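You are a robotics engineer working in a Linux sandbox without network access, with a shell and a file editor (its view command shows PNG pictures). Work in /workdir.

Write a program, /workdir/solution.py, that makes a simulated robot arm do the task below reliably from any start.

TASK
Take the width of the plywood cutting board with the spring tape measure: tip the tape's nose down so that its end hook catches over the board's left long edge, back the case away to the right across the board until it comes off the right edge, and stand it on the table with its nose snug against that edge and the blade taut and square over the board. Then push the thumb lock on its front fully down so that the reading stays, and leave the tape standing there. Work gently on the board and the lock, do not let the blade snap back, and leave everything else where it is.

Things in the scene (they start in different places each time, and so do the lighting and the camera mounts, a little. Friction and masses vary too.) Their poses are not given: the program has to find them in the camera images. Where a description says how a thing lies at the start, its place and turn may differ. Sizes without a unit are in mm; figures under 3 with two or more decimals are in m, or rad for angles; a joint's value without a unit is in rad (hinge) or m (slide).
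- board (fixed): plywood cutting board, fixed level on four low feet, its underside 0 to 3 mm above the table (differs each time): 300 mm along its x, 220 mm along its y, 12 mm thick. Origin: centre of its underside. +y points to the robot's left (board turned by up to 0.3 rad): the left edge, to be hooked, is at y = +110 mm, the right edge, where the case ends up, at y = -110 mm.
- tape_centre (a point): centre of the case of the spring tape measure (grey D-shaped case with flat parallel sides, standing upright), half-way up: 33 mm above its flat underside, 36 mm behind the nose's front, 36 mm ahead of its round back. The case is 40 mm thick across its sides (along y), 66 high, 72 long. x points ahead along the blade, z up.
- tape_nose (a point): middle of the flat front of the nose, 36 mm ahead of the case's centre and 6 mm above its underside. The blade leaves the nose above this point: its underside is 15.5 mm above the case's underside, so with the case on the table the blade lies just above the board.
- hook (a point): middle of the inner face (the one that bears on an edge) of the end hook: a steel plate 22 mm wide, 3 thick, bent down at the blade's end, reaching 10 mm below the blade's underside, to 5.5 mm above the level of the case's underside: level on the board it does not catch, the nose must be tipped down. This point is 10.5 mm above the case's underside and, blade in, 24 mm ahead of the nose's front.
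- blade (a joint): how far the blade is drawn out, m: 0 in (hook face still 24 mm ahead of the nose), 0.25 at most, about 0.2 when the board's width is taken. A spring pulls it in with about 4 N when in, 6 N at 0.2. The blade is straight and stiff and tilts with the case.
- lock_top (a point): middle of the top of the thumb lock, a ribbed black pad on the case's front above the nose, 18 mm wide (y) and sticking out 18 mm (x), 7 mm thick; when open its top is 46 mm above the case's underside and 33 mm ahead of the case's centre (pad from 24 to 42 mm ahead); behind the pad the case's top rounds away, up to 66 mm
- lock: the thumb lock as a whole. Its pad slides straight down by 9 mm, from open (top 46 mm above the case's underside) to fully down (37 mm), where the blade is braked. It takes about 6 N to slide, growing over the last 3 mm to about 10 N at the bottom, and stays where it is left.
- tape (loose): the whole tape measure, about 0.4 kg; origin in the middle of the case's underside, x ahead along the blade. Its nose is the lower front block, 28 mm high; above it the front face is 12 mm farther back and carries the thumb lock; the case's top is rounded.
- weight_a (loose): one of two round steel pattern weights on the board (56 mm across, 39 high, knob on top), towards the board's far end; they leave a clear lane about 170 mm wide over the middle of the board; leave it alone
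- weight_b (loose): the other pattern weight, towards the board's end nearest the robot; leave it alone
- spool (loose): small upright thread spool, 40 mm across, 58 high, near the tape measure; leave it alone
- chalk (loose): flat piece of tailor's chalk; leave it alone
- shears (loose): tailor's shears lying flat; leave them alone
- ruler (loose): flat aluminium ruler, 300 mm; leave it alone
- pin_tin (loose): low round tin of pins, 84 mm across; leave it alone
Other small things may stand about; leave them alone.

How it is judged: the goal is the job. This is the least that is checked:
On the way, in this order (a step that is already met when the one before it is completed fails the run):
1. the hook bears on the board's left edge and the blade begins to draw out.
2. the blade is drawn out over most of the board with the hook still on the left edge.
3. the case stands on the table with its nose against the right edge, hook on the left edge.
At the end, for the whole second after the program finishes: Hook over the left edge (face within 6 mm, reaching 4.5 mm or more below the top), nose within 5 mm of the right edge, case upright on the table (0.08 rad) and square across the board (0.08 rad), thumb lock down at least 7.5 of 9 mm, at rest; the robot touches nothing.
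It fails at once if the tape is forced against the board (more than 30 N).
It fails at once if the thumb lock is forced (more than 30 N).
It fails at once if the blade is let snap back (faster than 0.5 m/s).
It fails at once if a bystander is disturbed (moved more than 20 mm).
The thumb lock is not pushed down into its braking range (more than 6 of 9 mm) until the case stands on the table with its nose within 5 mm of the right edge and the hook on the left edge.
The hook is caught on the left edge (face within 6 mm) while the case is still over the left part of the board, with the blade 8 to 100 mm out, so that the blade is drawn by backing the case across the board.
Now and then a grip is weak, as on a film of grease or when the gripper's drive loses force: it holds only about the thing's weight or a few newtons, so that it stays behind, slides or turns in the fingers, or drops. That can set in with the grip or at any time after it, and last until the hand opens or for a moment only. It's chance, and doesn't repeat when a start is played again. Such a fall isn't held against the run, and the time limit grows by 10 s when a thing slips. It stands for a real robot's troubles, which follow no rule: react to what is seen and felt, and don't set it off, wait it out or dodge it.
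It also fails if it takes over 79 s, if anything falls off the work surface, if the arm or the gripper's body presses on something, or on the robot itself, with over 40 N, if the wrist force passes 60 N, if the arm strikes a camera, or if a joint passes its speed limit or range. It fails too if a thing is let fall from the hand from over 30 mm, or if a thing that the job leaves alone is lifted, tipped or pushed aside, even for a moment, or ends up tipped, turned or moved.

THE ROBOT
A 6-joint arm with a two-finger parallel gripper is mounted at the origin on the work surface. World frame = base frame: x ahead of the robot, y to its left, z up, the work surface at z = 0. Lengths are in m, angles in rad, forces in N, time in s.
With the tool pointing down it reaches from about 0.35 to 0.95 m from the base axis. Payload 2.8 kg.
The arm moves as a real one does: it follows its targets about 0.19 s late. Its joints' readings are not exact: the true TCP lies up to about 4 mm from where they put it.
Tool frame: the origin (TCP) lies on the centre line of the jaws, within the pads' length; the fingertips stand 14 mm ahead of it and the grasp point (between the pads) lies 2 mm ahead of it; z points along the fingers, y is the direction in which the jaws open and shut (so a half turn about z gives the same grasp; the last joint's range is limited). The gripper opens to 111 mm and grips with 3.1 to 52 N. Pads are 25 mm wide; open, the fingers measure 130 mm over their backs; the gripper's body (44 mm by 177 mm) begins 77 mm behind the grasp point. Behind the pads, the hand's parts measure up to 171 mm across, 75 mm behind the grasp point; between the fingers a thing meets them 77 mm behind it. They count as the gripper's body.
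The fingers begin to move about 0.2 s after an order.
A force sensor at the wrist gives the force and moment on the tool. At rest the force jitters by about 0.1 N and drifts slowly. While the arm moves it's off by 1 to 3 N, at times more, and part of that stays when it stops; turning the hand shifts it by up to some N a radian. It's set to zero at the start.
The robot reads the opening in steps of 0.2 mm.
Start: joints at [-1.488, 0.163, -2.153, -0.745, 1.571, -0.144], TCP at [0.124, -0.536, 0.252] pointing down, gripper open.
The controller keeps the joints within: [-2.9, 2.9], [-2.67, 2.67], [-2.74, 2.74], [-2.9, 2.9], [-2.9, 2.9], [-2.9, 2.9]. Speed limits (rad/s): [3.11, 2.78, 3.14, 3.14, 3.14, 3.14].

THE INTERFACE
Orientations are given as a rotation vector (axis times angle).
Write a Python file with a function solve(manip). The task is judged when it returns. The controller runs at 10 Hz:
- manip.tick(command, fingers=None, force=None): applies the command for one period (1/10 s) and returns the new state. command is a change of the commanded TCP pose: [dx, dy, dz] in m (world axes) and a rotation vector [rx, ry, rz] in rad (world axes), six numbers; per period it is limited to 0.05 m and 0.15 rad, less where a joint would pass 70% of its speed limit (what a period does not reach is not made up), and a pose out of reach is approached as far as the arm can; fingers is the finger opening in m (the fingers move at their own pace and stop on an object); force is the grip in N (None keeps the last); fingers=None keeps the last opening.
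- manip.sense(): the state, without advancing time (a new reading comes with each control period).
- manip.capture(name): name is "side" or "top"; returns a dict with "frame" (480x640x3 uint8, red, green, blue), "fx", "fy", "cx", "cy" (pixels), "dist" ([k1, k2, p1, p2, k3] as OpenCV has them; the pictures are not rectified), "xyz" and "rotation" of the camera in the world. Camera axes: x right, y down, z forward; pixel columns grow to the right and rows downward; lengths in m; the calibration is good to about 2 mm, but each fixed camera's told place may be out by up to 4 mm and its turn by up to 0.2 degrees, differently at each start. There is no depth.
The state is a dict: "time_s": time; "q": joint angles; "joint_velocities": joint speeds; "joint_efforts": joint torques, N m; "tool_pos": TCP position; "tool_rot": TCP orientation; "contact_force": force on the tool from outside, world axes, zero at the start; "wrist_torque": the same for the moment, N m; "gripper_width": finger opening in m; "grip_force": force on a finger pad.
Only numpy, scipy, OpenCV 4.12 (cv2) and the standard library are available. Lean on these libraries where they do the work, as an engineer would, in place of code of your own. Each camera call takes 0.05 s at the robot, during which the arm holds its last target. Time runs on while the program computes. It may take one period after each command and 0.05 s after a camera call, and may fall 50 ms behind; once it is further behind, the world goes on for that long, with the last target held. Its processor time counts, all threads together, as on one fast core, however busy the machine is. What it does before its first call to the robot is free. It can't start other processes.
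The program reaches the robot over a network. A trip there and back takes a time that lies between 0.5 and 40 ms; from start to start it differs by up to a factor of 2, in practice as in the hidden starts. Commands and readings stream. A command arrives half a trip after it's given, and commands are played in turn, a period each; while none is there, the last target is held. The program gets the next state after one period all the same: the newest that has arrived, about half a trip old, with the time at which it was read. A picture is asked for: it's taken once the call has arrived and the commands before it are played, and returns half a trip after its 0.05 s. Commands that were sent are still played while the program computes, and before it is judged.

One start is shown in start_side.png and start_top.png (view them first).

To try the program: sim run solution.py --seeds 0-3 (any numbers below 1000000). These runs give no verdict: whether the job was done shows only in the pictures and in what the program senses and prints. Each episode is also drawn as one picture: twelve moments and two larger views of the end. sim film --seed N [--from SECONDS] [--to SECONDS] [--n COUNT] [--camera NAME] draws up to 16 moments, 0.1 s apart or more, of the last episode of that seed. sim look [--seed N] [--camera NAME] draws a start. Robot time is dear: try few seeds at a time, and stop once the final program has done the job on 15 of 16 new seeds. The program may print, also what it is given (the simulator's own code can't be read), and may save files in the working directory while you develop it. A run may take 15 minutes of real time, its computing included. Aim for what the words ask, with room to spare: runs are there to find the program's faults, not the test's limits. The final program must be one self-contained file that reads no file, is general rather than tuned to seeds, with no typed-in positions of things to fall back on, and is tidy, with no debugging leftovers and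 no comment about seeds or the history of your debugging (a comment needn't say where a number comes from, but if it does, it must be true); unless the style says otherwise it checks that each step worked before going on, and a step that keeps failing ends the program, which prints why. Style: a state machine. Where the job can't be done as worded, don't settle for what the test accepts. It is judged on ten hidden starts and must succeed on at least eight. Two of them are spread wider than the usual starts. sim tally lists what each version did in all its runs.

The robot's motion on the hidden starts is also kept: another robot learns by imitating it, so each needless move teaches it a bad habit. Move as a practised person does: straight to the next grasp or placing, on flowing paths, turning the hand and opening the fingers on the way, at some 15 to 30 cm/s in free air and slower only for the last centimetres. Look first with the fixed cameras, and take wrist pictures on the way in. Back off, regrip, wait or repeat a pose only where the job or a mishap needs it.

View /workdir/start_side.png

View /workdir/start_top.png

```bash
cd /workdir; ls -la; sim --help; sim run --help; sim look --help; sim film --help; nproc; python3 -V
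```

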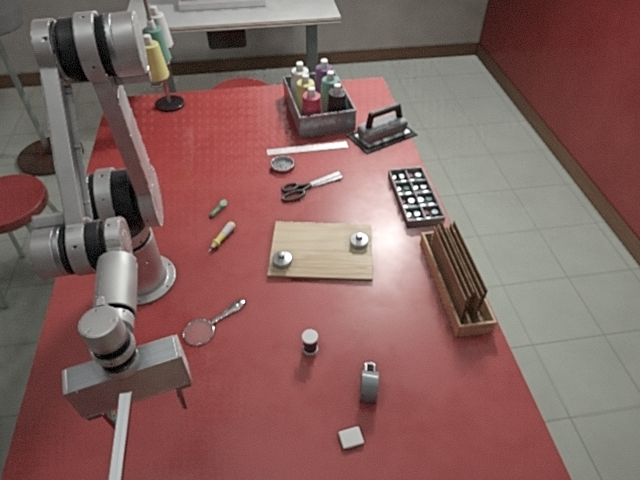

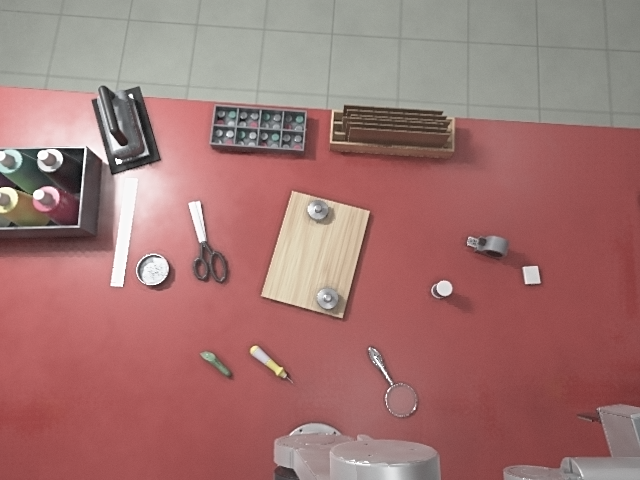

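```text
total 820
drwxr-xr-x  3 agent agent   4096 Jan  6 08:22 .
drwxr-xr-x 23 root  root    4096 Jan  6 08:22 ..
drwxr-xr-x  2 agent agent   4096 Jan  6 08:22 pics
-rw-r--r--  1 agent agent 448536 Jan  1  1970 start_side.png
-rw-r--r--  1 agent agent 375199 Jan  1  1970 start_top.png
usage: sim [-h] {run,look,film,tally} ...

positional arguments:
  {run,look,film,tally}

options:
  -h, --help            show this help message and exit
usage: sim run [-h] [--seeds SEEDS] [--film] program

positional arguments:
  program

options:
  -h, --help     show this help message and exit
  --seeds SEEDS
  --film
usage: sim look [-h] [--seed SEED] [--camera CAMERA]

options:
  -h, --help       show this help message and exit
  --seed SEED
  --camera CAMERA
usage: sim film [-h] [--seed SEED] [--from START] [--to STOP] [--n N]
                [--camera CAMERA]

options:
  -h, --help       show this help message and exit
  --seed SEED
  --from START
  --to STOP
  --n N
  --camera CAMERA
4
Python 3.13.15
```

```bash
cd /workdir; for s in 1 2 3; do sim look --seed $s; done; ls pics; sim tally; python3 -c "import cv2,scipy,numpy;print(cv2.__version__,scipy.__version__,numpy.__version__)"; pip list 2>/dev/null
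```

```text
picture: /workdir/pics/look_1.png
picture: /workdir/pics/look_2.png
picture: /workdir/pics/look_3.png
look_1.png
look_2.png
look_3.png
no runs yet
4.12.0 1.16.1 2.3.5
```

View /workdir/pics/look_1.png

View /workdir/pics/look_2.png

View /workdir/pics/look_3.png

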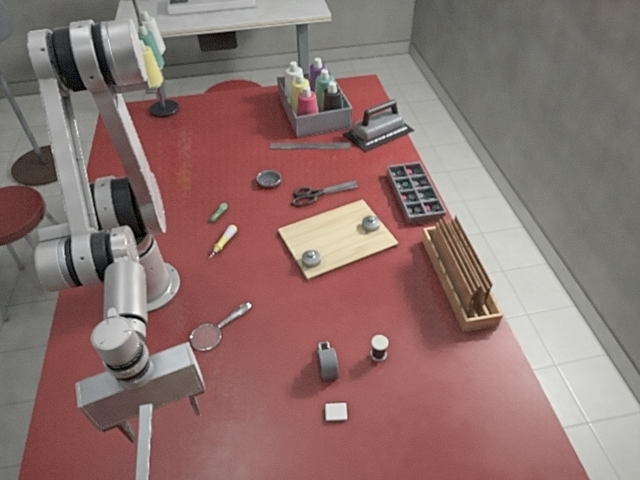

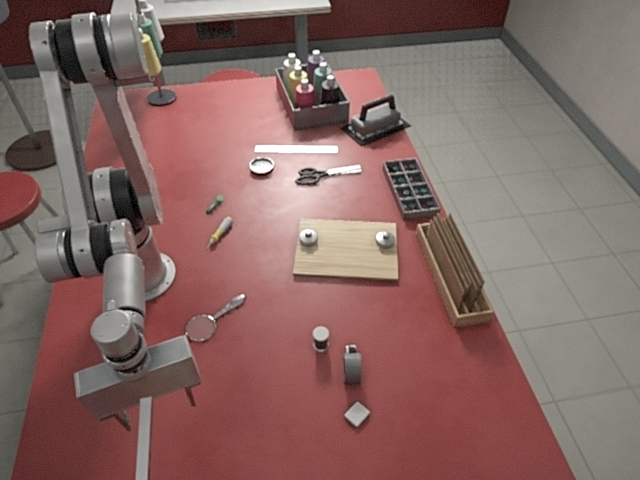

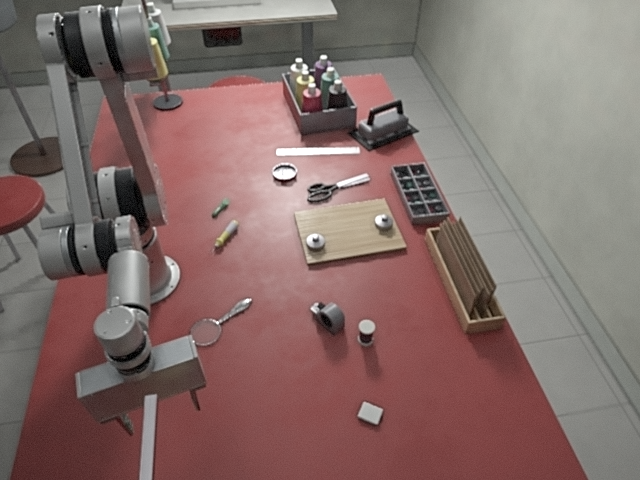

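```bash
cd /workdir; mkdir -p dev data; cat > dev/grab.py <<'E'
import pickle, os, time, glob
def solve(manip):
    s=manip.sense()
    d={n:manip.capture(n) for n in ("top","side")}
    d['s']=s
    k=len(glob.glob('/workdir/data/g_*.pkl'))
    pickle.dump(d,open('/workdir/data/g_%d.pkl'%time.time_ns(),'wb'))
    print(s)
    for n in ("top","side"): print({a:b for a,b in d[n].items() if a!='frame'})
E
time sim run dev/grab.py --seeds 0-1; ls data pics
```

```text
seed 0: ran (1.42 s)
  peaks (forces smoothed over 0.04 s; joint_speed as a share of its limit): {'wrist_N': 0.02, 'joint_speed': 0.0}
  printed:
    {'time_s': 0.0, 'q': array([-1.48840128,  0.16308226, -2.15382369, -0.74449232,  1.57079753,
           -0.14440384]), 'joint_velocities': array([ 0.00076796, -0.00029857, -0.00174302,  0.00064779, -0.00087622,
            0.00016837]), 'joint_efforts': array([ 8.31411739e-03, -3.03584908e+01,  2.22163104e+01, -4.37245112e+00,
            4.19205185e-03,  4.75168781e-03]), 'tool_pos': array([ 0.12363116, -0.53548574,  0.25183818]), 'tool_rot': array([-2.45762091e+00,  1.95506837e+00,  1.73779150e-03]), 'contact_force': array([0., 0., 0.]), 'wrist_torque': array([-6.83874439e-05, -9.62233184e-04,  5.82064860e-04]), 'grip_force': 0.0, 'gripper_width': 0.11087999999999999}
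    {'fx': 454.70156022175826, 'fy': 454.70156022175826, 'cx': 317.3247557695532, 'cy': 247.33953249966189, 'dist': array([0.02309446, 0.        , 0.        , 0.        , 0.        ]), 'xyz': array([0.27316843, 0.01032825, 1.17251568]), 'rotation': array([-2.07947151,  2.12870033, -0.23497463])}
    {'fx': 505.07512982851006, 'fy': 505.07512982851006, 'cx': 325.3886294287888, 'cy': 239.82354039378458, 'dist': array([-0.01597253,  0.        ,  0.        ,  0.        ,  0.        ]), 'xyz': array([ 0.35412086, -0.99325155,  1.10344545]), 'rotation': array([-2.36375067,  0.19047609, -0.0869745 ])}
seed 1: ran (1.42 s)
  peaks (forces smoothed over 0.04 s; joint_speed as a share of its limit): {'wrist_N': 0.02, 'joint_speed': 0.0}
  printed:
    {'time_s': 0.0, 'q': array([-1.48839946,  0.16308392, -2.15382623, -0.74449413,  1.57079804,
           -0.14439903]), 'joint_velocities': array([-6.81806775e-05,  2.90853805e-04, -1.56468987e-03,  1.10069306e-03,
            1.45051010e-03,  1.22339400e-03]), 'joint_efforts': array([ 1.09108578e-02, -3.03741932e+01,  2.22222370e+01, -4.37067280e+00,
            1.74244633e-02,  1.11129917e-02]), 'tool_pos': array([ 0.12363217, -0.53548467,  0.25183646]), 'tool_rot': array([-2.45761634e+00,  1.95507074e+00,  1.73978308e-03]), 'contact_force': array([0., 0., 0.]), 'wrist_torque': array([0.01115283, 0.00743479, 0.00420251]), 'grip_force': 0.0, 'gripper_width': 0.11087999999999999}
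    {'fx': 454.70156022175826, 'fy': 454.70156022175826, 'cx': 317.3247557695532, 'cy': 247.33953249966189, 'dist': array([0.02309446, 0.        , 0.        , 0.        , 0.        ]), 'xyz': array([0.25813597, 0.02014583, 1.19516307]), 'rotation': array([-2.05560007,  2.13967929, -0.23762838])}
    {'fx': 505.07512982851006, 'fy': 505.07512982851006, 'cx': 325.3886294287888, 'cy': 239.82354039378458, 'dist': array([-0.01597253,  0.        ,  0.        ,  0.        ,  0.        ]), 'xyz': array([ 0.35363176, -0.97871475,  1.11762345]), 'rotation': array([-2.3680137 ,  0.23381576, -0.06756185])}
2 run
data:
g_1799223836132127715.pkl
g_1799223836574809709.pkl

pics:
look_1.png
look_2.png
look_3.png

real	0m2.534s
user	0m0.021s
sys	0m0.004s
```

```bash
cd /workdir; sim run dev/grab.py --seeds 2-19 >/dev/null; cat > dev/m.py <<'E'
import pickle,glob,cv2,numpy as np
fs=sorted(glob.glob('data/g_*.pkl'))
D=[pickle.load(open(f,'rb')) for f in fs]
ims=[d['top']['frame'][100:400,180:640,::-1] for d in D]
cv2.imwrite('pics/m.png',np.vstack([np.hstack(ims[i*4:i*4+4]) for i in range(5)]))
E
python3 dev/m.py
```

View /workdir/pics/m.png

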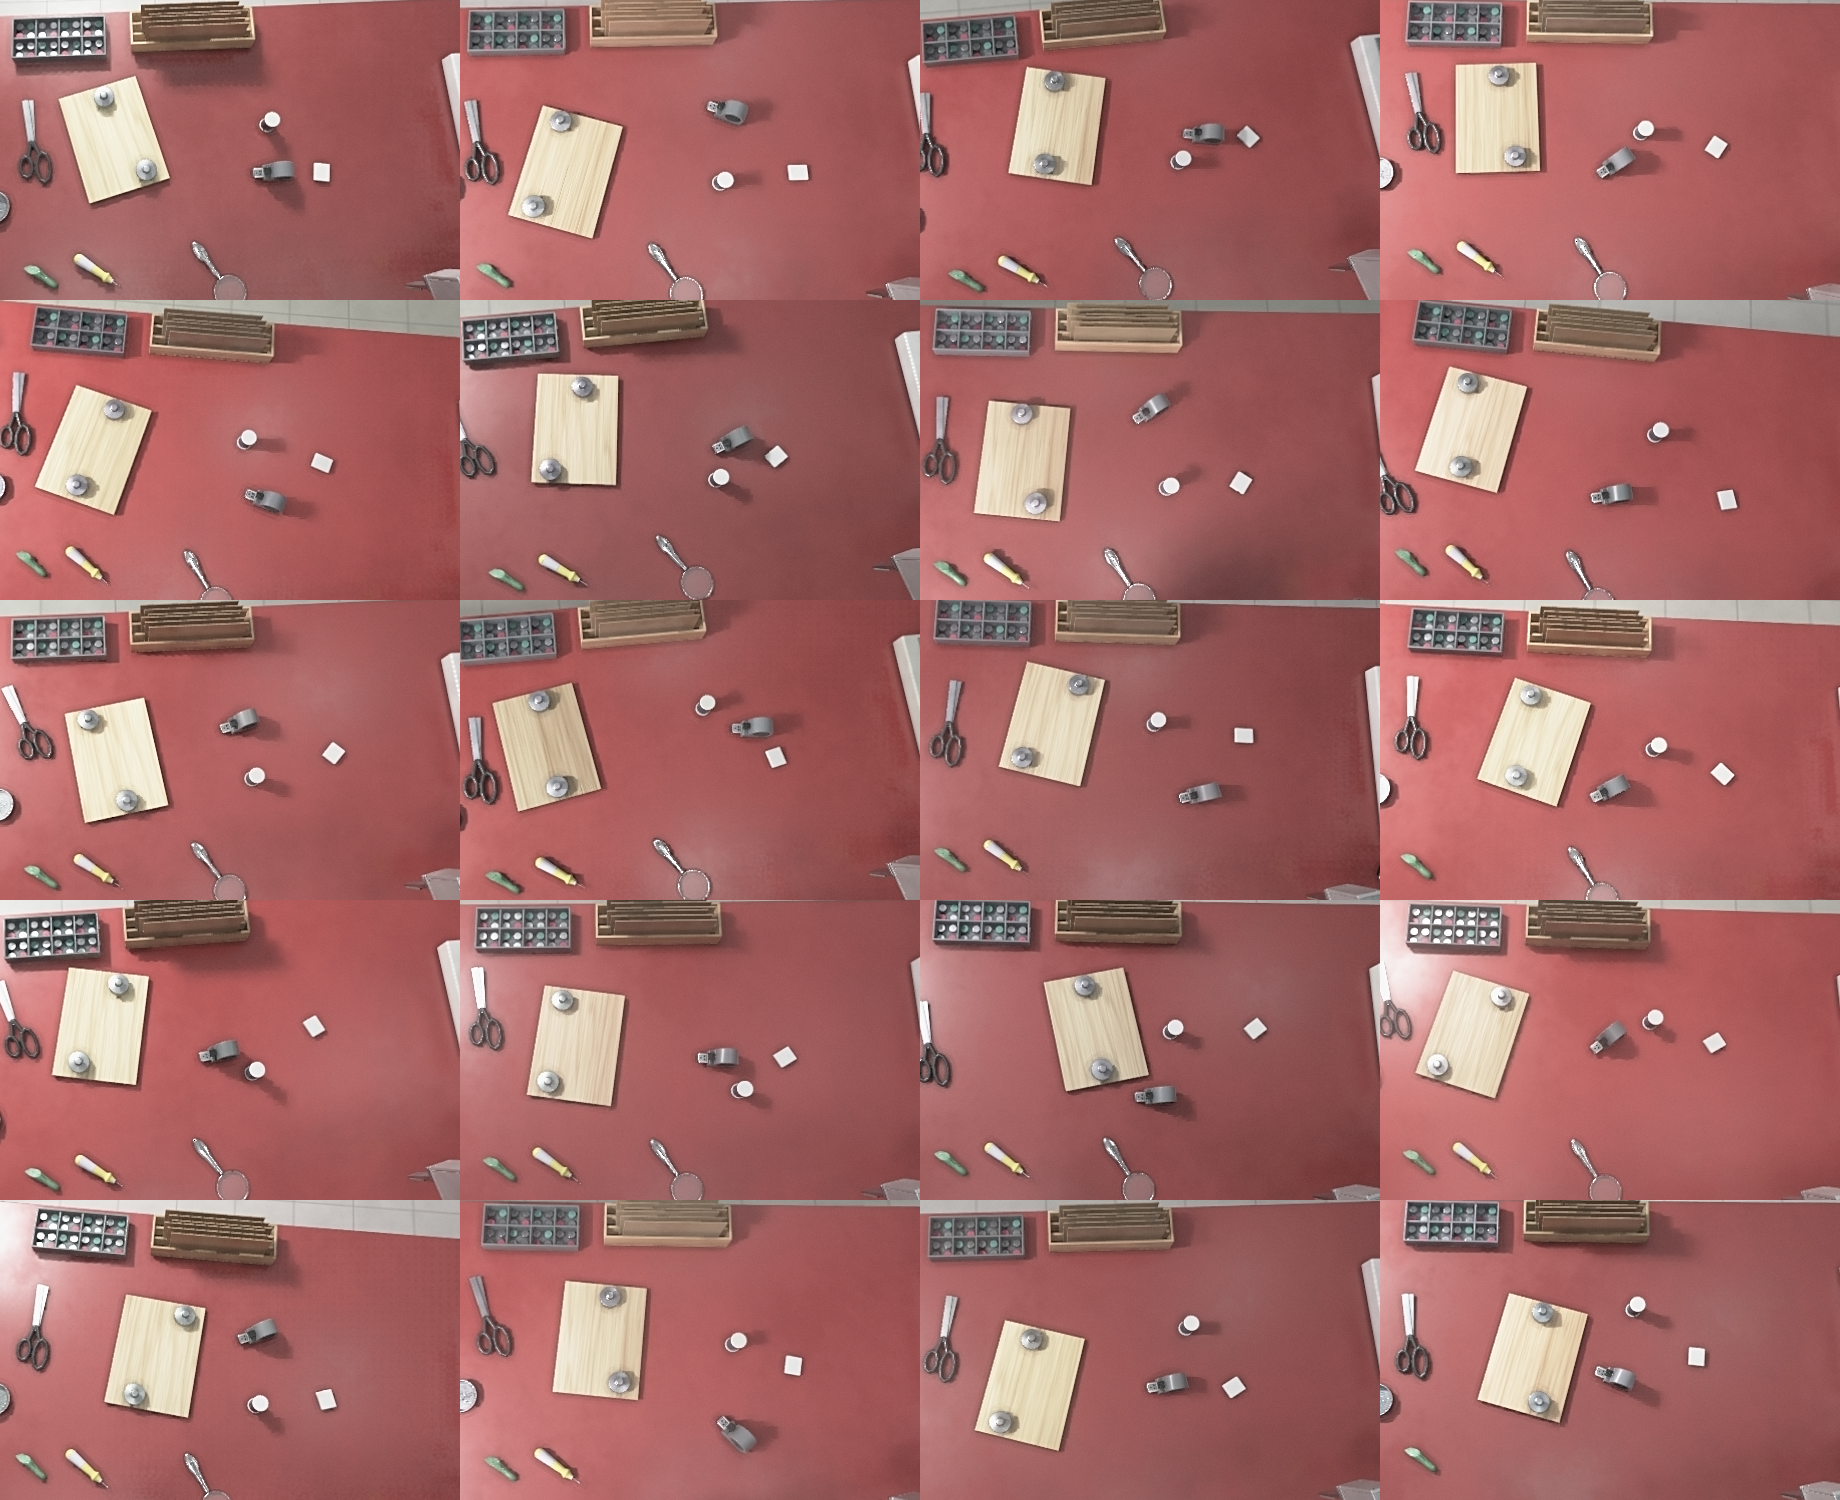

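```bash
cd /workdir; cat > dev/common.py <<'E'
import pickle,glob,cv2,numpy as np
from scipy.spatial.transform import Rotation as R
fs=sorted(glob.glob('/workdir/data/g_*.pkl'))
D=[pickle.load(open(f,'rb')) for f in fs]
def K(c): return np.array([[c['fx'],0,c['cx']],[0,c['fy'],c['cy']],[0,0,1]])
def proj(c,P):
    Rm=R.from_rotvec(c['rotation']).as_matrix()
    Q=(np.atleast_2d(P)-c['xyz'])@Rm
    return cv2.projectPoints(Q,np.zeros(3),np.zeros(3),K(c),c['dist'])[0][:,0]
def back(c,uv,z):
    n=cv2.undistortPoints(np.array(uv,float).reshape(-1,1,2),K(c),c['dist'])[:,0]
    r=np.c_[n,np.ones(len(n))]@R.from_rotvec(c['rotation']).as_matrix().T
    return c['xyz']+r*((z-c['xyz'][2])/r[:,2:3])
E
cat > dev/z.py <<'E'
from common import *
T=[(275,171),(728-460,111),(1205-920,133),(1616-1380,163),(266,200),(733-460,141),(1151-920,109),(1612-1380,195)]
rows=[]
for d,t in zip(D,T):
    P=back(d['top'],[t[0]+180,t[1]+100],0.035)[0];print(P)
    r=[]
    for n in('top','side'):
        u,v=proj(d[n],P)[0].astype(int)
        r.append(cv2.resize(d[n]['frame'][v-30:v+30,u-30:u+30,::-1],None,fx=7,fy=7,interpolation=cv2.INTER_CUBIC))
    rows.append(np.hstack(r))
cv2.imwrite('../pics/m.png',np.vstack([np.hstack(rows[i*2:i*2+2]) for i in range(4)]))
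E
cd dev; python3 z.py
```

View /workdir/pics/m.png

```text
[ 0.4521472  -0.33252099  0.035     ]
[ 0.61884712 -0.33568528  0.035     ]
[ 0.5336634  -0.38366695  0.035     ]
[ 0.47494891 -0.22158523  0.035     ]
[ 0.42208407 -0.31423733  0.035     ]
[ 0.5026295  -0.34160308  0.035     ]
[ 0.64412591 -0.23851952  0.035     ]
[ 0.4287838  -0.21871315  0.035     ]
```

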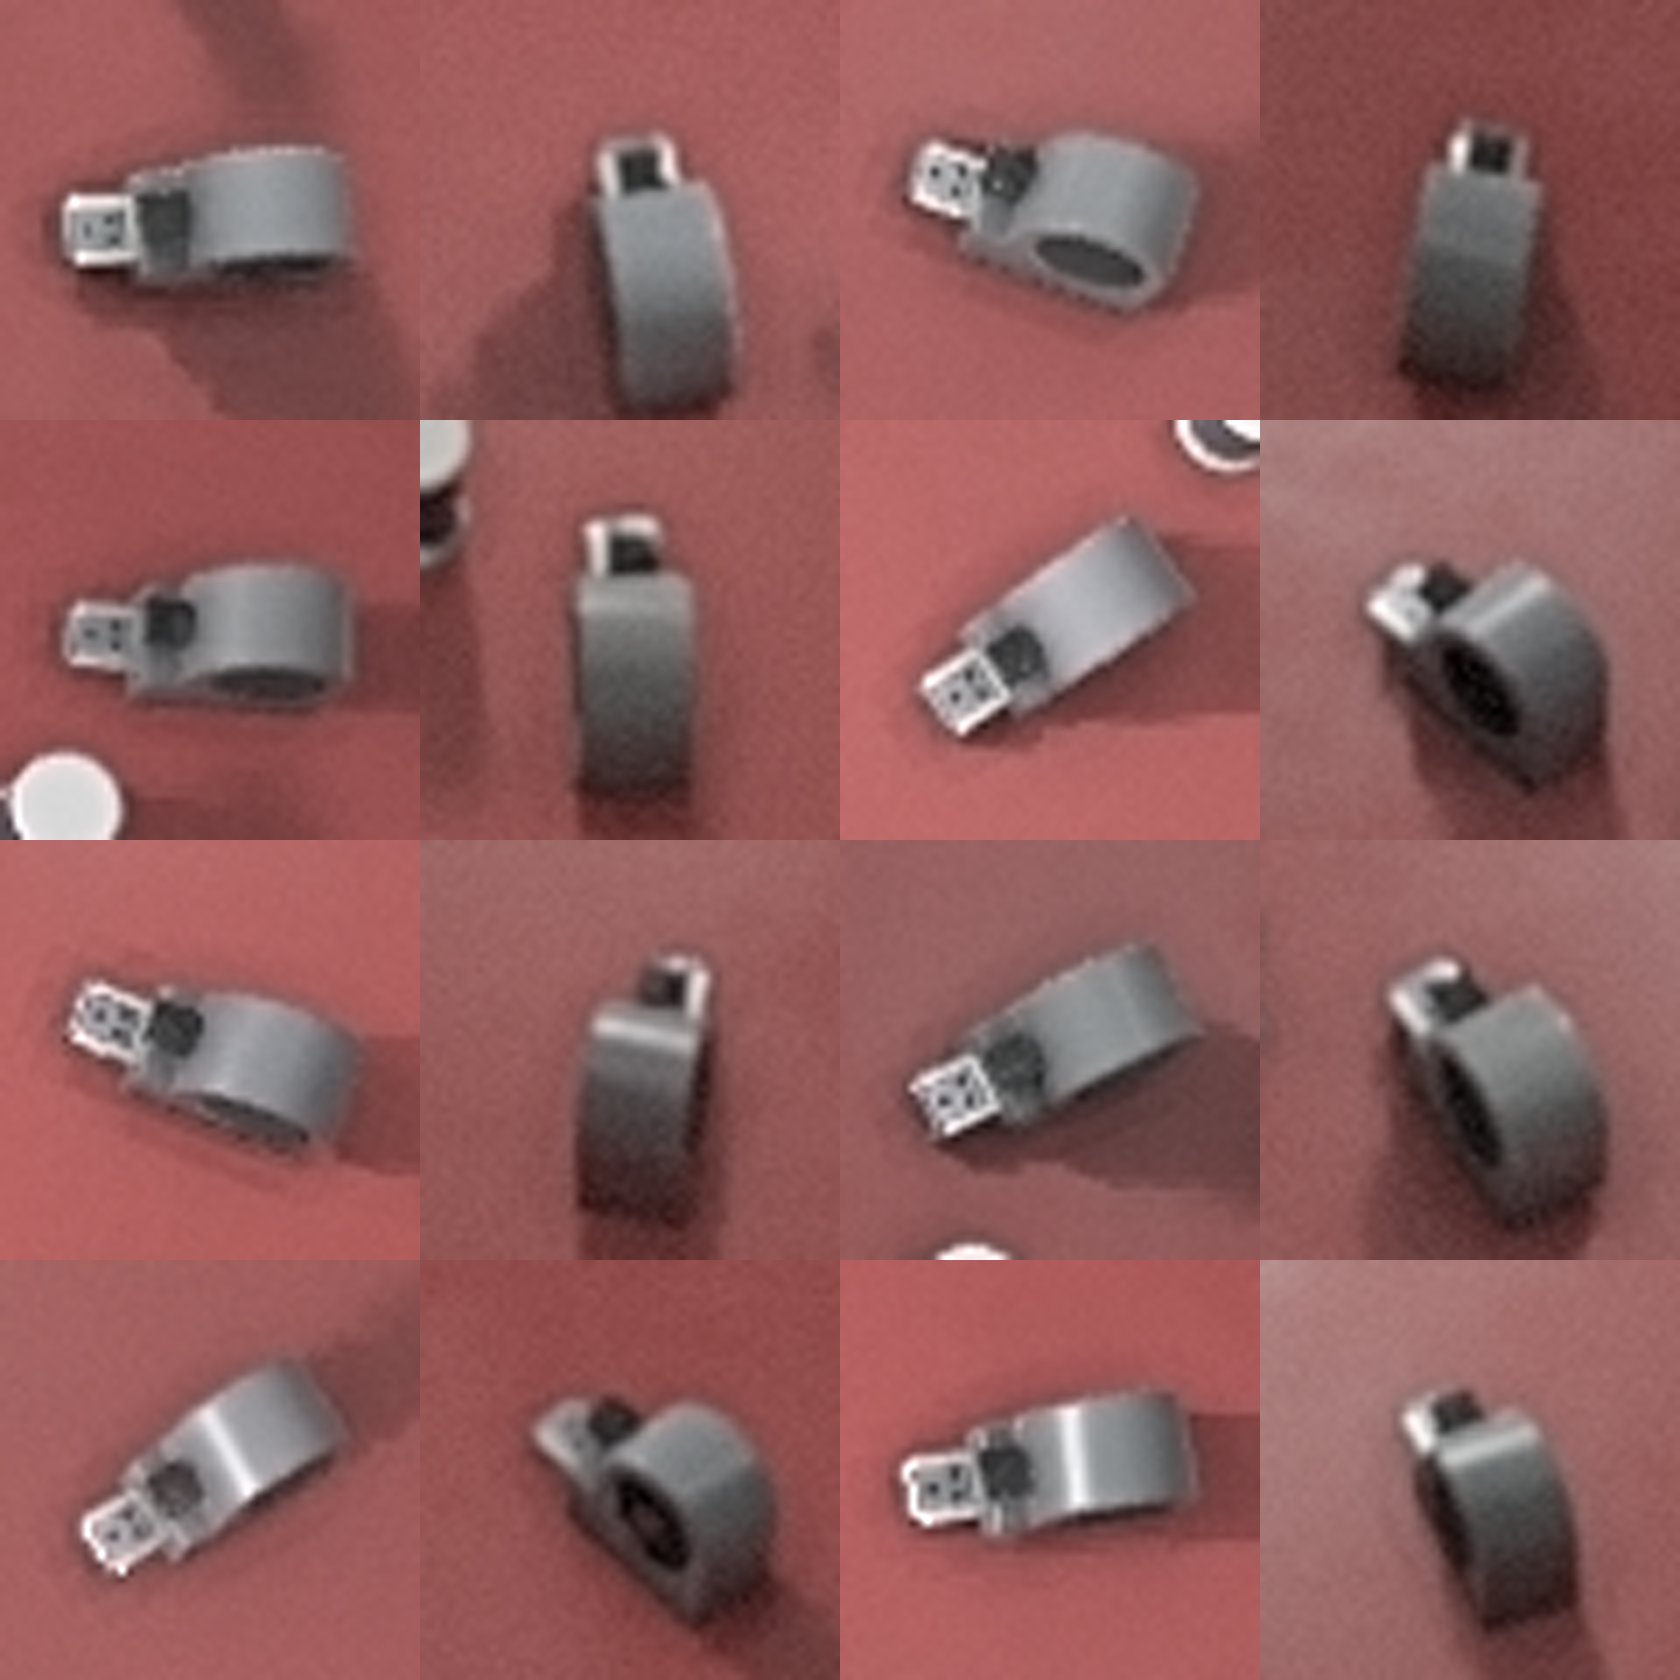

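```bash
cd /workdir/dev; cat > z.py <<'E'
from common import *
rows=[]
for i in (0,6,14,15,16):
    r=[]
    for n in('top','side'):
        f=D[i][n]['frame'].astype(np.float32)
        sl=np.s_[130:400,200:600] if n=='top' else np.s_[170:440,150:550]
        w=(f[...,0]-f[...,2])/(f[...,0]+f[...,2]+20)
        y=(f[...,1]-f[...,2])/(f[...,1]+f[...,2]+20)
        r+=[np.clip(w[sl]*600+50,0,255),np.clip(y[sl]*1200+50,0,255)]
    rows.append(np.hstack(r))
cv2.imwrite('../pics/m.png',np.vstack(rows))
E
python3 z.py
```

View /workdir/pics/m.png

```text
[ WARN:0@0.197] global loadsave.cpp:1063 imwrite_ Unsupported depth image for selected encoder is fallbacked to CV_8U.
```

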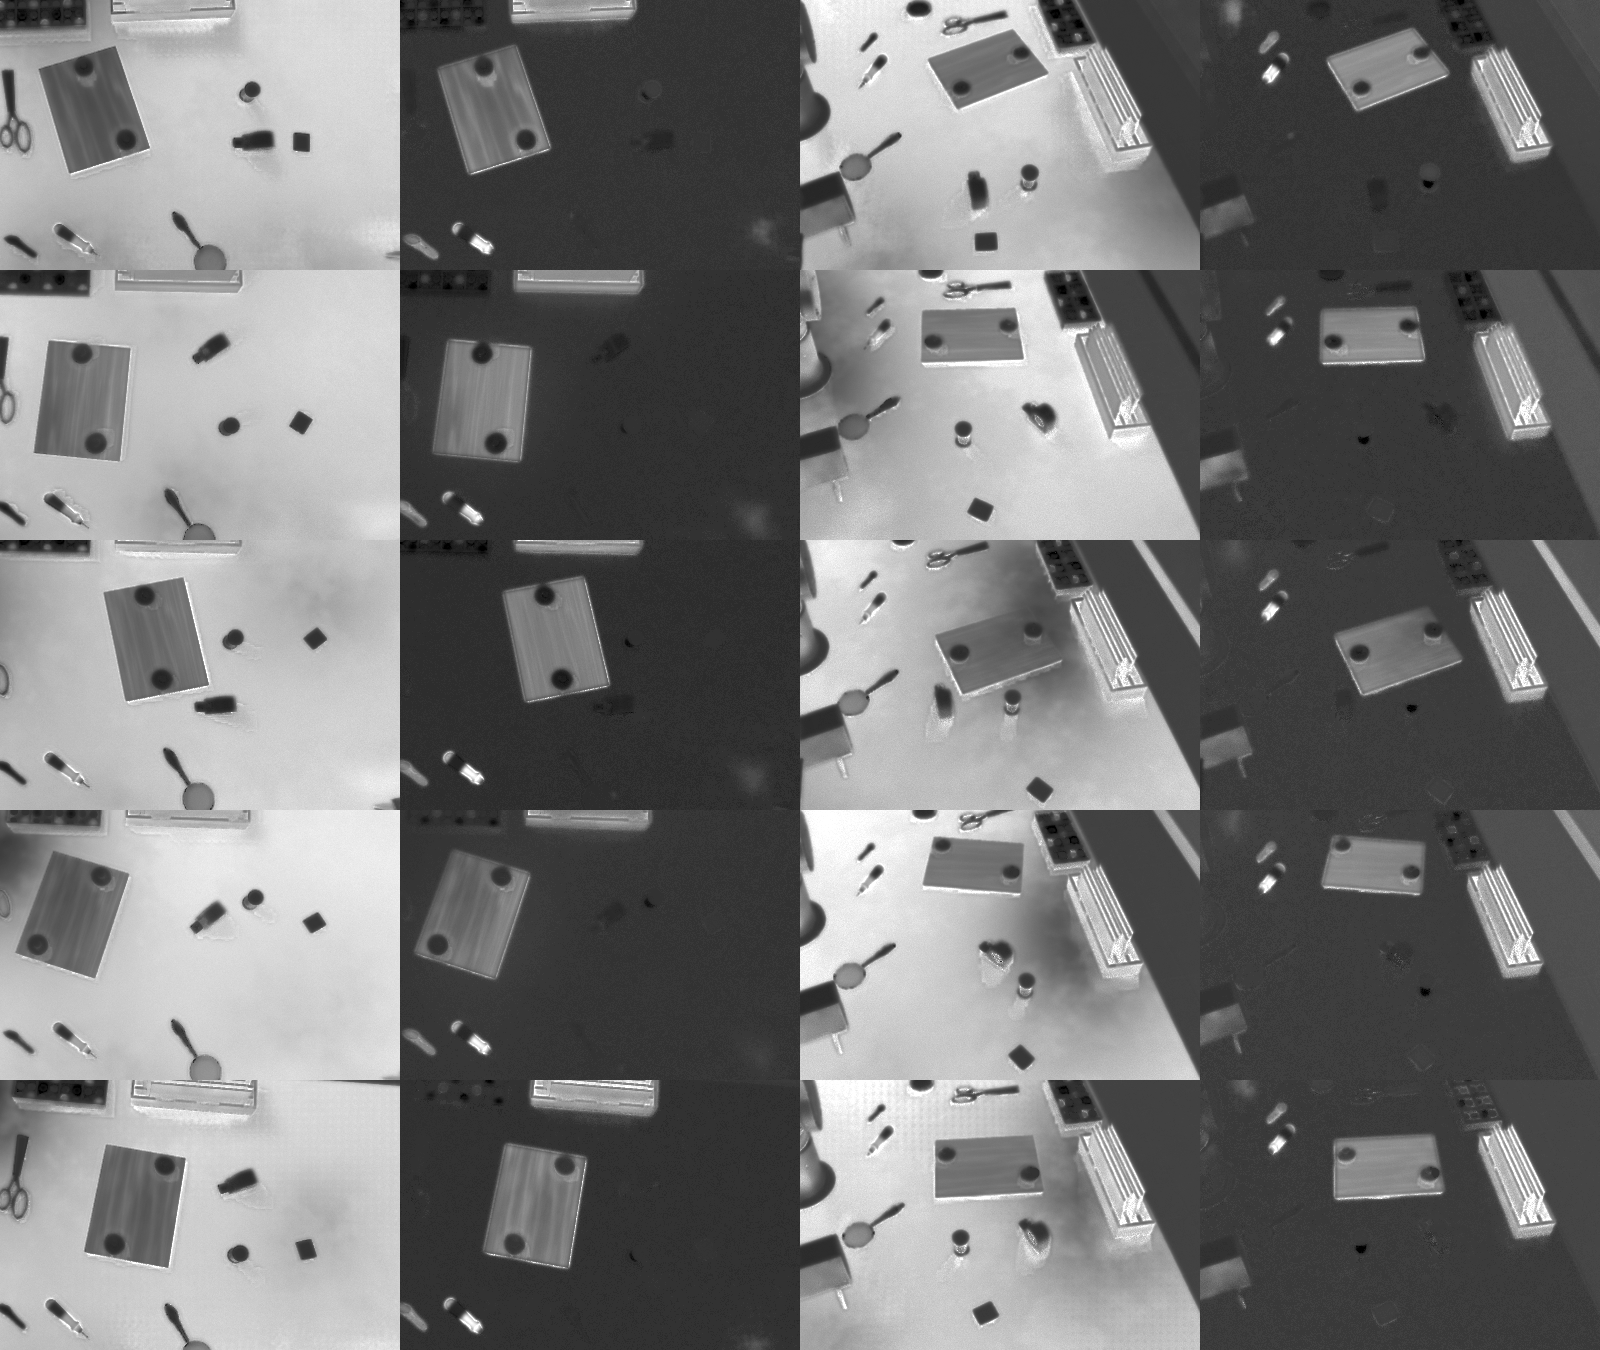

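```bash
cd /workdir/dev; cat > vis.py <<'E'
import cv2
import numpy as np
from scipy.ndimage import map_coordinates
from scipy.optimize import least_squares, minimize
from scipy.spatial.transform import Rotation

cv2.setNumThreads(1)

BOARD_HALF = np.array([0.150, 0.110])
BOARD_TOP = 0.0135
WEIGHT_RADIUS = 0.028
MAP_CORNER = np.array([0.20, -0.65])
MAP_SHAPE = (350, 550)
MAP_CELL = 0.002


class Failure(Exception):
    pass


def rot_z(angle):
    return Rotation.from_rotvec([0, 0, angle]).as_matrix()


def prism(profile, half_width):
    """Corner points (m) of an x-z profile (mm) drawn out along y."""
    return np.array([[x, y, z] for x, z in profile for y in (-half_width, half_width)]) / 1000


def block(x0, x1, half_width, z0, z1):
    return prism([(x0, z0), (x1, z0), (x1, z1), (x0, z1)], half_width)


ARC = [(-3 + 33 * np.cos(a), 33 + 33 * np.sin(a)) for a in np.radians(np.arange(35, 271, 18))]
CASE = prism(ARC + [(-20, 0), (24, 0)], 20)
NOSE = block(20, 36, 20, 0, 28)
STUB = block(36, 63, 12, 15.5, 17)
LOCK = block(24, 42, 9, 39, 46)


class View:
    """One picture with its calibration."""

    def __init__(self, shot):
        self.rgb = shot["frame"].astype(np.float32)
        self.matrix = np.array([[shot["fx"], 0, shot["cx"]], [0, shot["fy"], shot["cy"]], [0, 0, 1]])
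        self.dist = np.asarray(shot["dist"], float)
        self.origin = np.asarray(shot["xyz"], float)
        self.axes = Rotation.from_rotvec(shot["rotation"]).as_matrix()

    def project(self, points):
        local = (np.reshape(points, (-1, 3)) - self.origin) @ self.axes
        return cv2.projectPoints(local, np.zeros(3), np.zeros(3), self.matrix, self.dist)[0][:, 0]

    def on_plane(self, pixels, z):
        flat = cv2.undistortPoints(np.reshape(pixels, (-1, 1, 2)).astype(float), self.matrix, self.dist)[:, 0]
        rays = np.c_[flat, np.ones(len(flat))] @ self.axes.T
        return self.origin + rays * (z - self.origin[2]) / rays[:, 2:]

    def plan(self, z):
        """The picture redrawn as a map of the plane at height z: rows along x, columns along y."""
        cells = np.array([[0, MAP_CELL, MAP_CORNER[0]], [MAP_CELL, 0, MAP_CORNER[1]], [0, 0, z]])
        cells[:, 2] -= self.origin
        u, v = cv2.initUndistortRectifyMap(self.matrix, self.dist, np.linalg.inv(self.axes.T @ cells), np.eye(3),
                                           MAP_SHAPE[::-1], cv2.CV_32FC1)
        return cv2.remap(self.rgb, u, v, cv2.INTER_LINEAR, borderMode=cv2.BORDER_REPLICATE)


def map_to_xy(column_row):
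    return MAP_CORNER + np.asarray(column_row, float)[..., ::-1] * MAP_CELL


def disc(radius):
    size = 2 * int(radius / MAP_CELL) + 1
    return cv2.getStructuringElement(cv2.MORPH_ELLIPSE, (size, size))


def rough_board(view):
    """(x, y, yaw) of the yellowish patch that has the board's size, and the weights' places on it."""
    plan = cv2.GaussianBlur(view.plan(BOARD_TOP), (0, 0), 1)
    yellow = (plan[..., 1] - plan[..., 2]) / (plan[..., 1] + plan[..., 2] + 20)
    best = None
    for level in (0.045, 0.03, 0.02):
        wood = cv2.morphologyEx((yellow > level).astype(np.uint8), cv2.MORPH_OPEN, disc(0.008))
        for contour in cv2.findContours(wood, cv2.RETR_EXTERNAL, cv2.CHAIN_APPROX_SIMPLE)[0]:
            corners = map_to_xy(cv2.boxPoints(cv2.minAreaRect(contour)))
            short, long = sorted(np.diff(corners[:3], axis=0), key=np.linalg.norm)
            misfit = np.abs(np.linalg.norm([long, short], axis=1) - 2 * BOARD_HALF).sum()
            if misfit < 0.04 and (best is None or misfit < best[0]):
                best = misfit, np.r_[corners.mean(0), np.arctan(long[1] / long[0])]
    if best is None:
        raise Failure("the board is not to be seen")
    return best[1]


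def fit_board(view, pose):
    """Refine (x, y, yaw) on the brightness step at the rim of the board's top face."""
    along = np.linspace(-0.9, 0.9, 25)
    normals = np.repeat([[1, 0], [-1, 0], [0, 1], [0, -1]], len(along), axis=0)
    rim = (normals + np.abs(normals[:, ::-1]) * np.tile(along, 4)[:, None]) * BOARD_HALF
    for reach in (0.014, 0.006):
        offsets = np.arange(-reach, reach, 0.0004)
        local = rim[:, None] + normals[:, None] * offsets[:, None]
        world = local @ rot_z(pose[2])[:2, :2].T + pose[:2]
        pixels = view.project(np.dstack([world, np.full(world.shape[:2], BOARD_TOP)]))
        green = map_coordinates(view.rgb[..., 1], pixels.T[::-1], order=1).reshape(len(rim), -1)
        step = np.gradient(cv2.GaussianBlur(green, (15, 1), 2.5), axis=1).argmin(1)
        edge = world[np.arange(len(rim)), step]

        def misfit(p):
            return (((edge - p[:2]) @ rot_z(p[2])[:2, :2] - rim) * normals).sum(1)

        pose = least_squares(misfit, pose, loss="soft_l1", f_scale=0.0007).x
    print(np.round(np.median(misfit(pose).reshape(4,-1),axis=1)*1000,1),end=' ')
    return pose


def greyness(view):
    """1 where the picture is colourless, 0 where it is as warm as the table or board around it."""
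    warm = view.rgb[..., 0] - view.rgb[..., 2]
    around = cv2.medianBlur(np.clip(warm, 0, 255).astype(np.uint8), 61).astype(np.float32)
    return np.clip((0.75 - warm / np.maximum(around, 15)) / 0.6, 0, 1)


class TapeMatcher:
    """Compares drawings of the tape with the part of a picture around a point."""
    HALF = 40
    ZOOM = 3

    def __init__(self, view, grey, point):
        self.view = view
        centre = np.round(view.project(point)[0])
        self.corner = centre - self.HALF
        size = (2 * self.HALF + 1,) * 2
        self.grey = cv2.getRectSubPix(grey, size, tuple(centre))
        light = np.log(cv2.getRectSubPix(np.ascontiguousarray(view.rgb[..., 1]), size, tuple(centre)) + 30)
        self.contrast = np.clip(light - np.median(light[self.grey > 0.8]) if (self.grey > 0.8).any() else 0 * light, -0.5, 0.5)

    def draw(self, position, axes):
        parts = (STUB, NOSE, LOCK, CASE)
        pixels = self.view.project(np.vstack(parts) @ axes.T + position)
        pixels = np.round(((pixels - self.corner + 0.5) * self.ZOOM - 0.5) * 16).astype(np.int32)
        canvas = np.zeros((len(self.grey) * self.ZOOM,) * 2 + (3,), np.uint8)
        colours = ((255, 255, 0), (255, 0, 0), (255, 0, 255), (255, 0, 0))
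        for corners, colour in zip(np.split(pixels, np.cumsum([len(p) for p in parts])[:-1]), colours):
            cv2.fillConvexPoly(canvas, cv2.convexHull(corners), colour, cv2.LINE_8, 4)
        return cv2.resize(canvas, self.grey.shape, interpolation=cv2.INTER_AREA).astype(np.float32) / 255

    def score(self, position, axes):
        body, stub, lock = cv2.split(self.draw(position, axes))
        body = cv2.GaussianBlur(body, (0, 0), 0.8)
        outline = (body * (2 * self.grey - body)).sum()
        marks = (self.contrast * (stub - lock)).sum()
        return (outline + marks) / (body * body).sum()
E
cat > t1.py <<'E'
from common import *
from vis import *
import time
for d in D:
    t,s=View(d['top']),View(d['side'])
    t0=time.process_time()
    r=rough_board(t); a=fit_board(t,r); b=fit_board(s,a)
    print(a.round(3),((a-r)*1000).round(1),((b-a)*1000).round(1),round(time.process_time()-t0,3))
E
python3 t1.py
```

```text
[0.1 0.  0.3 0.3] [1.4 1.4 2.  1.9] [0.565 0.084 0.269] [ 4.5  1.4 -0.9] [  3.7 -11.8  -1.9] 0.017
[0.3 0.1 0.3 0.4] [-0.9 -0.8  2.6  1.6] [ 0.478  0.088 -0.292] [0.7 5.1 1. ] [-4.5 -3.1  2. ] 0.012
[0.8 0.8 0.7 0.8] [-0.   0.   2.1  1.8] [ 0.602  0.    -0.245] [-0.2  1.4 -0.2] [-0.3  4.1  3.6] 0.011
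[0.4 0.4 0.8 0.9] [-0.8 -0.7  1.6  1.2] [0.599 0.093 0.05 ] [ 0.1  4.1 -3.3] [ 0.7 -2.6  1.2] 0.011
[-0.  -0.1  0.4  0.4] [-0.7 -1.3  3.   0.2] [ 0.527  0.141 -0.257] [ 1.   5.4 -2.8] [-0.2  1.8  8.1] 0.011
[0.1 0.3 0.4 0.4] [0.7 0.5 2.8 2.7] [ 0.587  0.062 -0.132] [1.8 4.  0.8] [0.4 2.9 2.4] 0.012
[0.4 0.4 0.3 0.1] [0.8 0.5 2.7 2.3] [ 0.506  0.095 -0.073] [-2.2  1.7 -1.4] [ 5.   2.6 -0.3] 0.012
[0.4 0.4 0.5 0.7] [-0.3 -0.5  2.8  2. ] [ 0.574  0.158 -0.163] [ 0.7  5.7 -3.3] [-0.5  3.3  0.3] 0.011
[0.5 0.4 0.6 0.7] [-0.2 -0.1  2.1  2. ] [0.517 0.074 0.165] [0.4 0.8 2.1] [-11.2   2.4   3.6] 0.011
[0.1 0.3 0.3 0.5] [-0.9 -0.7  2.1  1.5] [0.554 0.137 0.171] [-0.4  0.8  0.4] [-1.1 -5.4 -1.9] 0.011
[0.4 0.3 0.1 0.1] [0.2 0.2 2.3 1.4] [ 0.582  0.017 -0.215] [-0.3  1.2 -5.1] [-0.7  9.7 -1. ] 0.012
[0.1 0.  0.4 0.5] [0.5 0.4 2.5 0.4] [ 0.556 -0.016 -0.282] [0.4 1.4 1.8] [4.5 2.2 1.7] 0.011
[0.4 0.4 0.4 0.4] [1.2 0.8 2.4 2. ] [ 0.603  0.1   -0.194] [ 2.9  5.1 -3.9] [-6.8  1.   2.8] 0.012
[0.8 0.8 0.4 0.8] [0.  0.4 2.7 1.7] [ 0.538  0.074 -0.143] [1.3 5.3 4.5] [-7.1  0.6 -4.2] 0.012
[0.8 0.7 0.8 0.8] [-1.  -0.3  0.9  0.7] [ 0.57  -0.089  0.22 ] [0.6 1.6 1.2] [-0.9 -6.  -3.1] 0.012
[ 0.  -0.1  0.4  0.4] [ 0.  -0.   1.7  1.9] [ 0.557  0.153 -0.272] [ 3.3  6.9 -1.2] [-0.9 -3.3 -4.1] 0.011
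[ 0.  -0.   0.4  0.3] [0.6 0.4 2.2 1.6] [ 0.532 -0.024 -0.093] [0.8 2.  1. ] [ 1.9 -0.   2.3] 0.012
[0.  0.  0.4 0.4] [0.5 0.3 2.1 2. ] [ 0.546  0.029 -0.079] [-0.8  6.7 -8.2] [ 4.3 -4.7  2.1] 0.012
[-0.3 -0.5  0.1 -0.1] [-0.   0.1  2.1  1.1] [ 0.45   0.08  -0.262] [ 0.4  1.8 -7. ] [-0.8 -3.7  1.3] 0.011
[ 0.  -0.   0.4 -0. ] [0.8 0.5 2.7 2.1] [ 0.49  -0.012 -0.251] [1.4 5.8 1.8] [-0.2  5.6  5. ] 0.011
```

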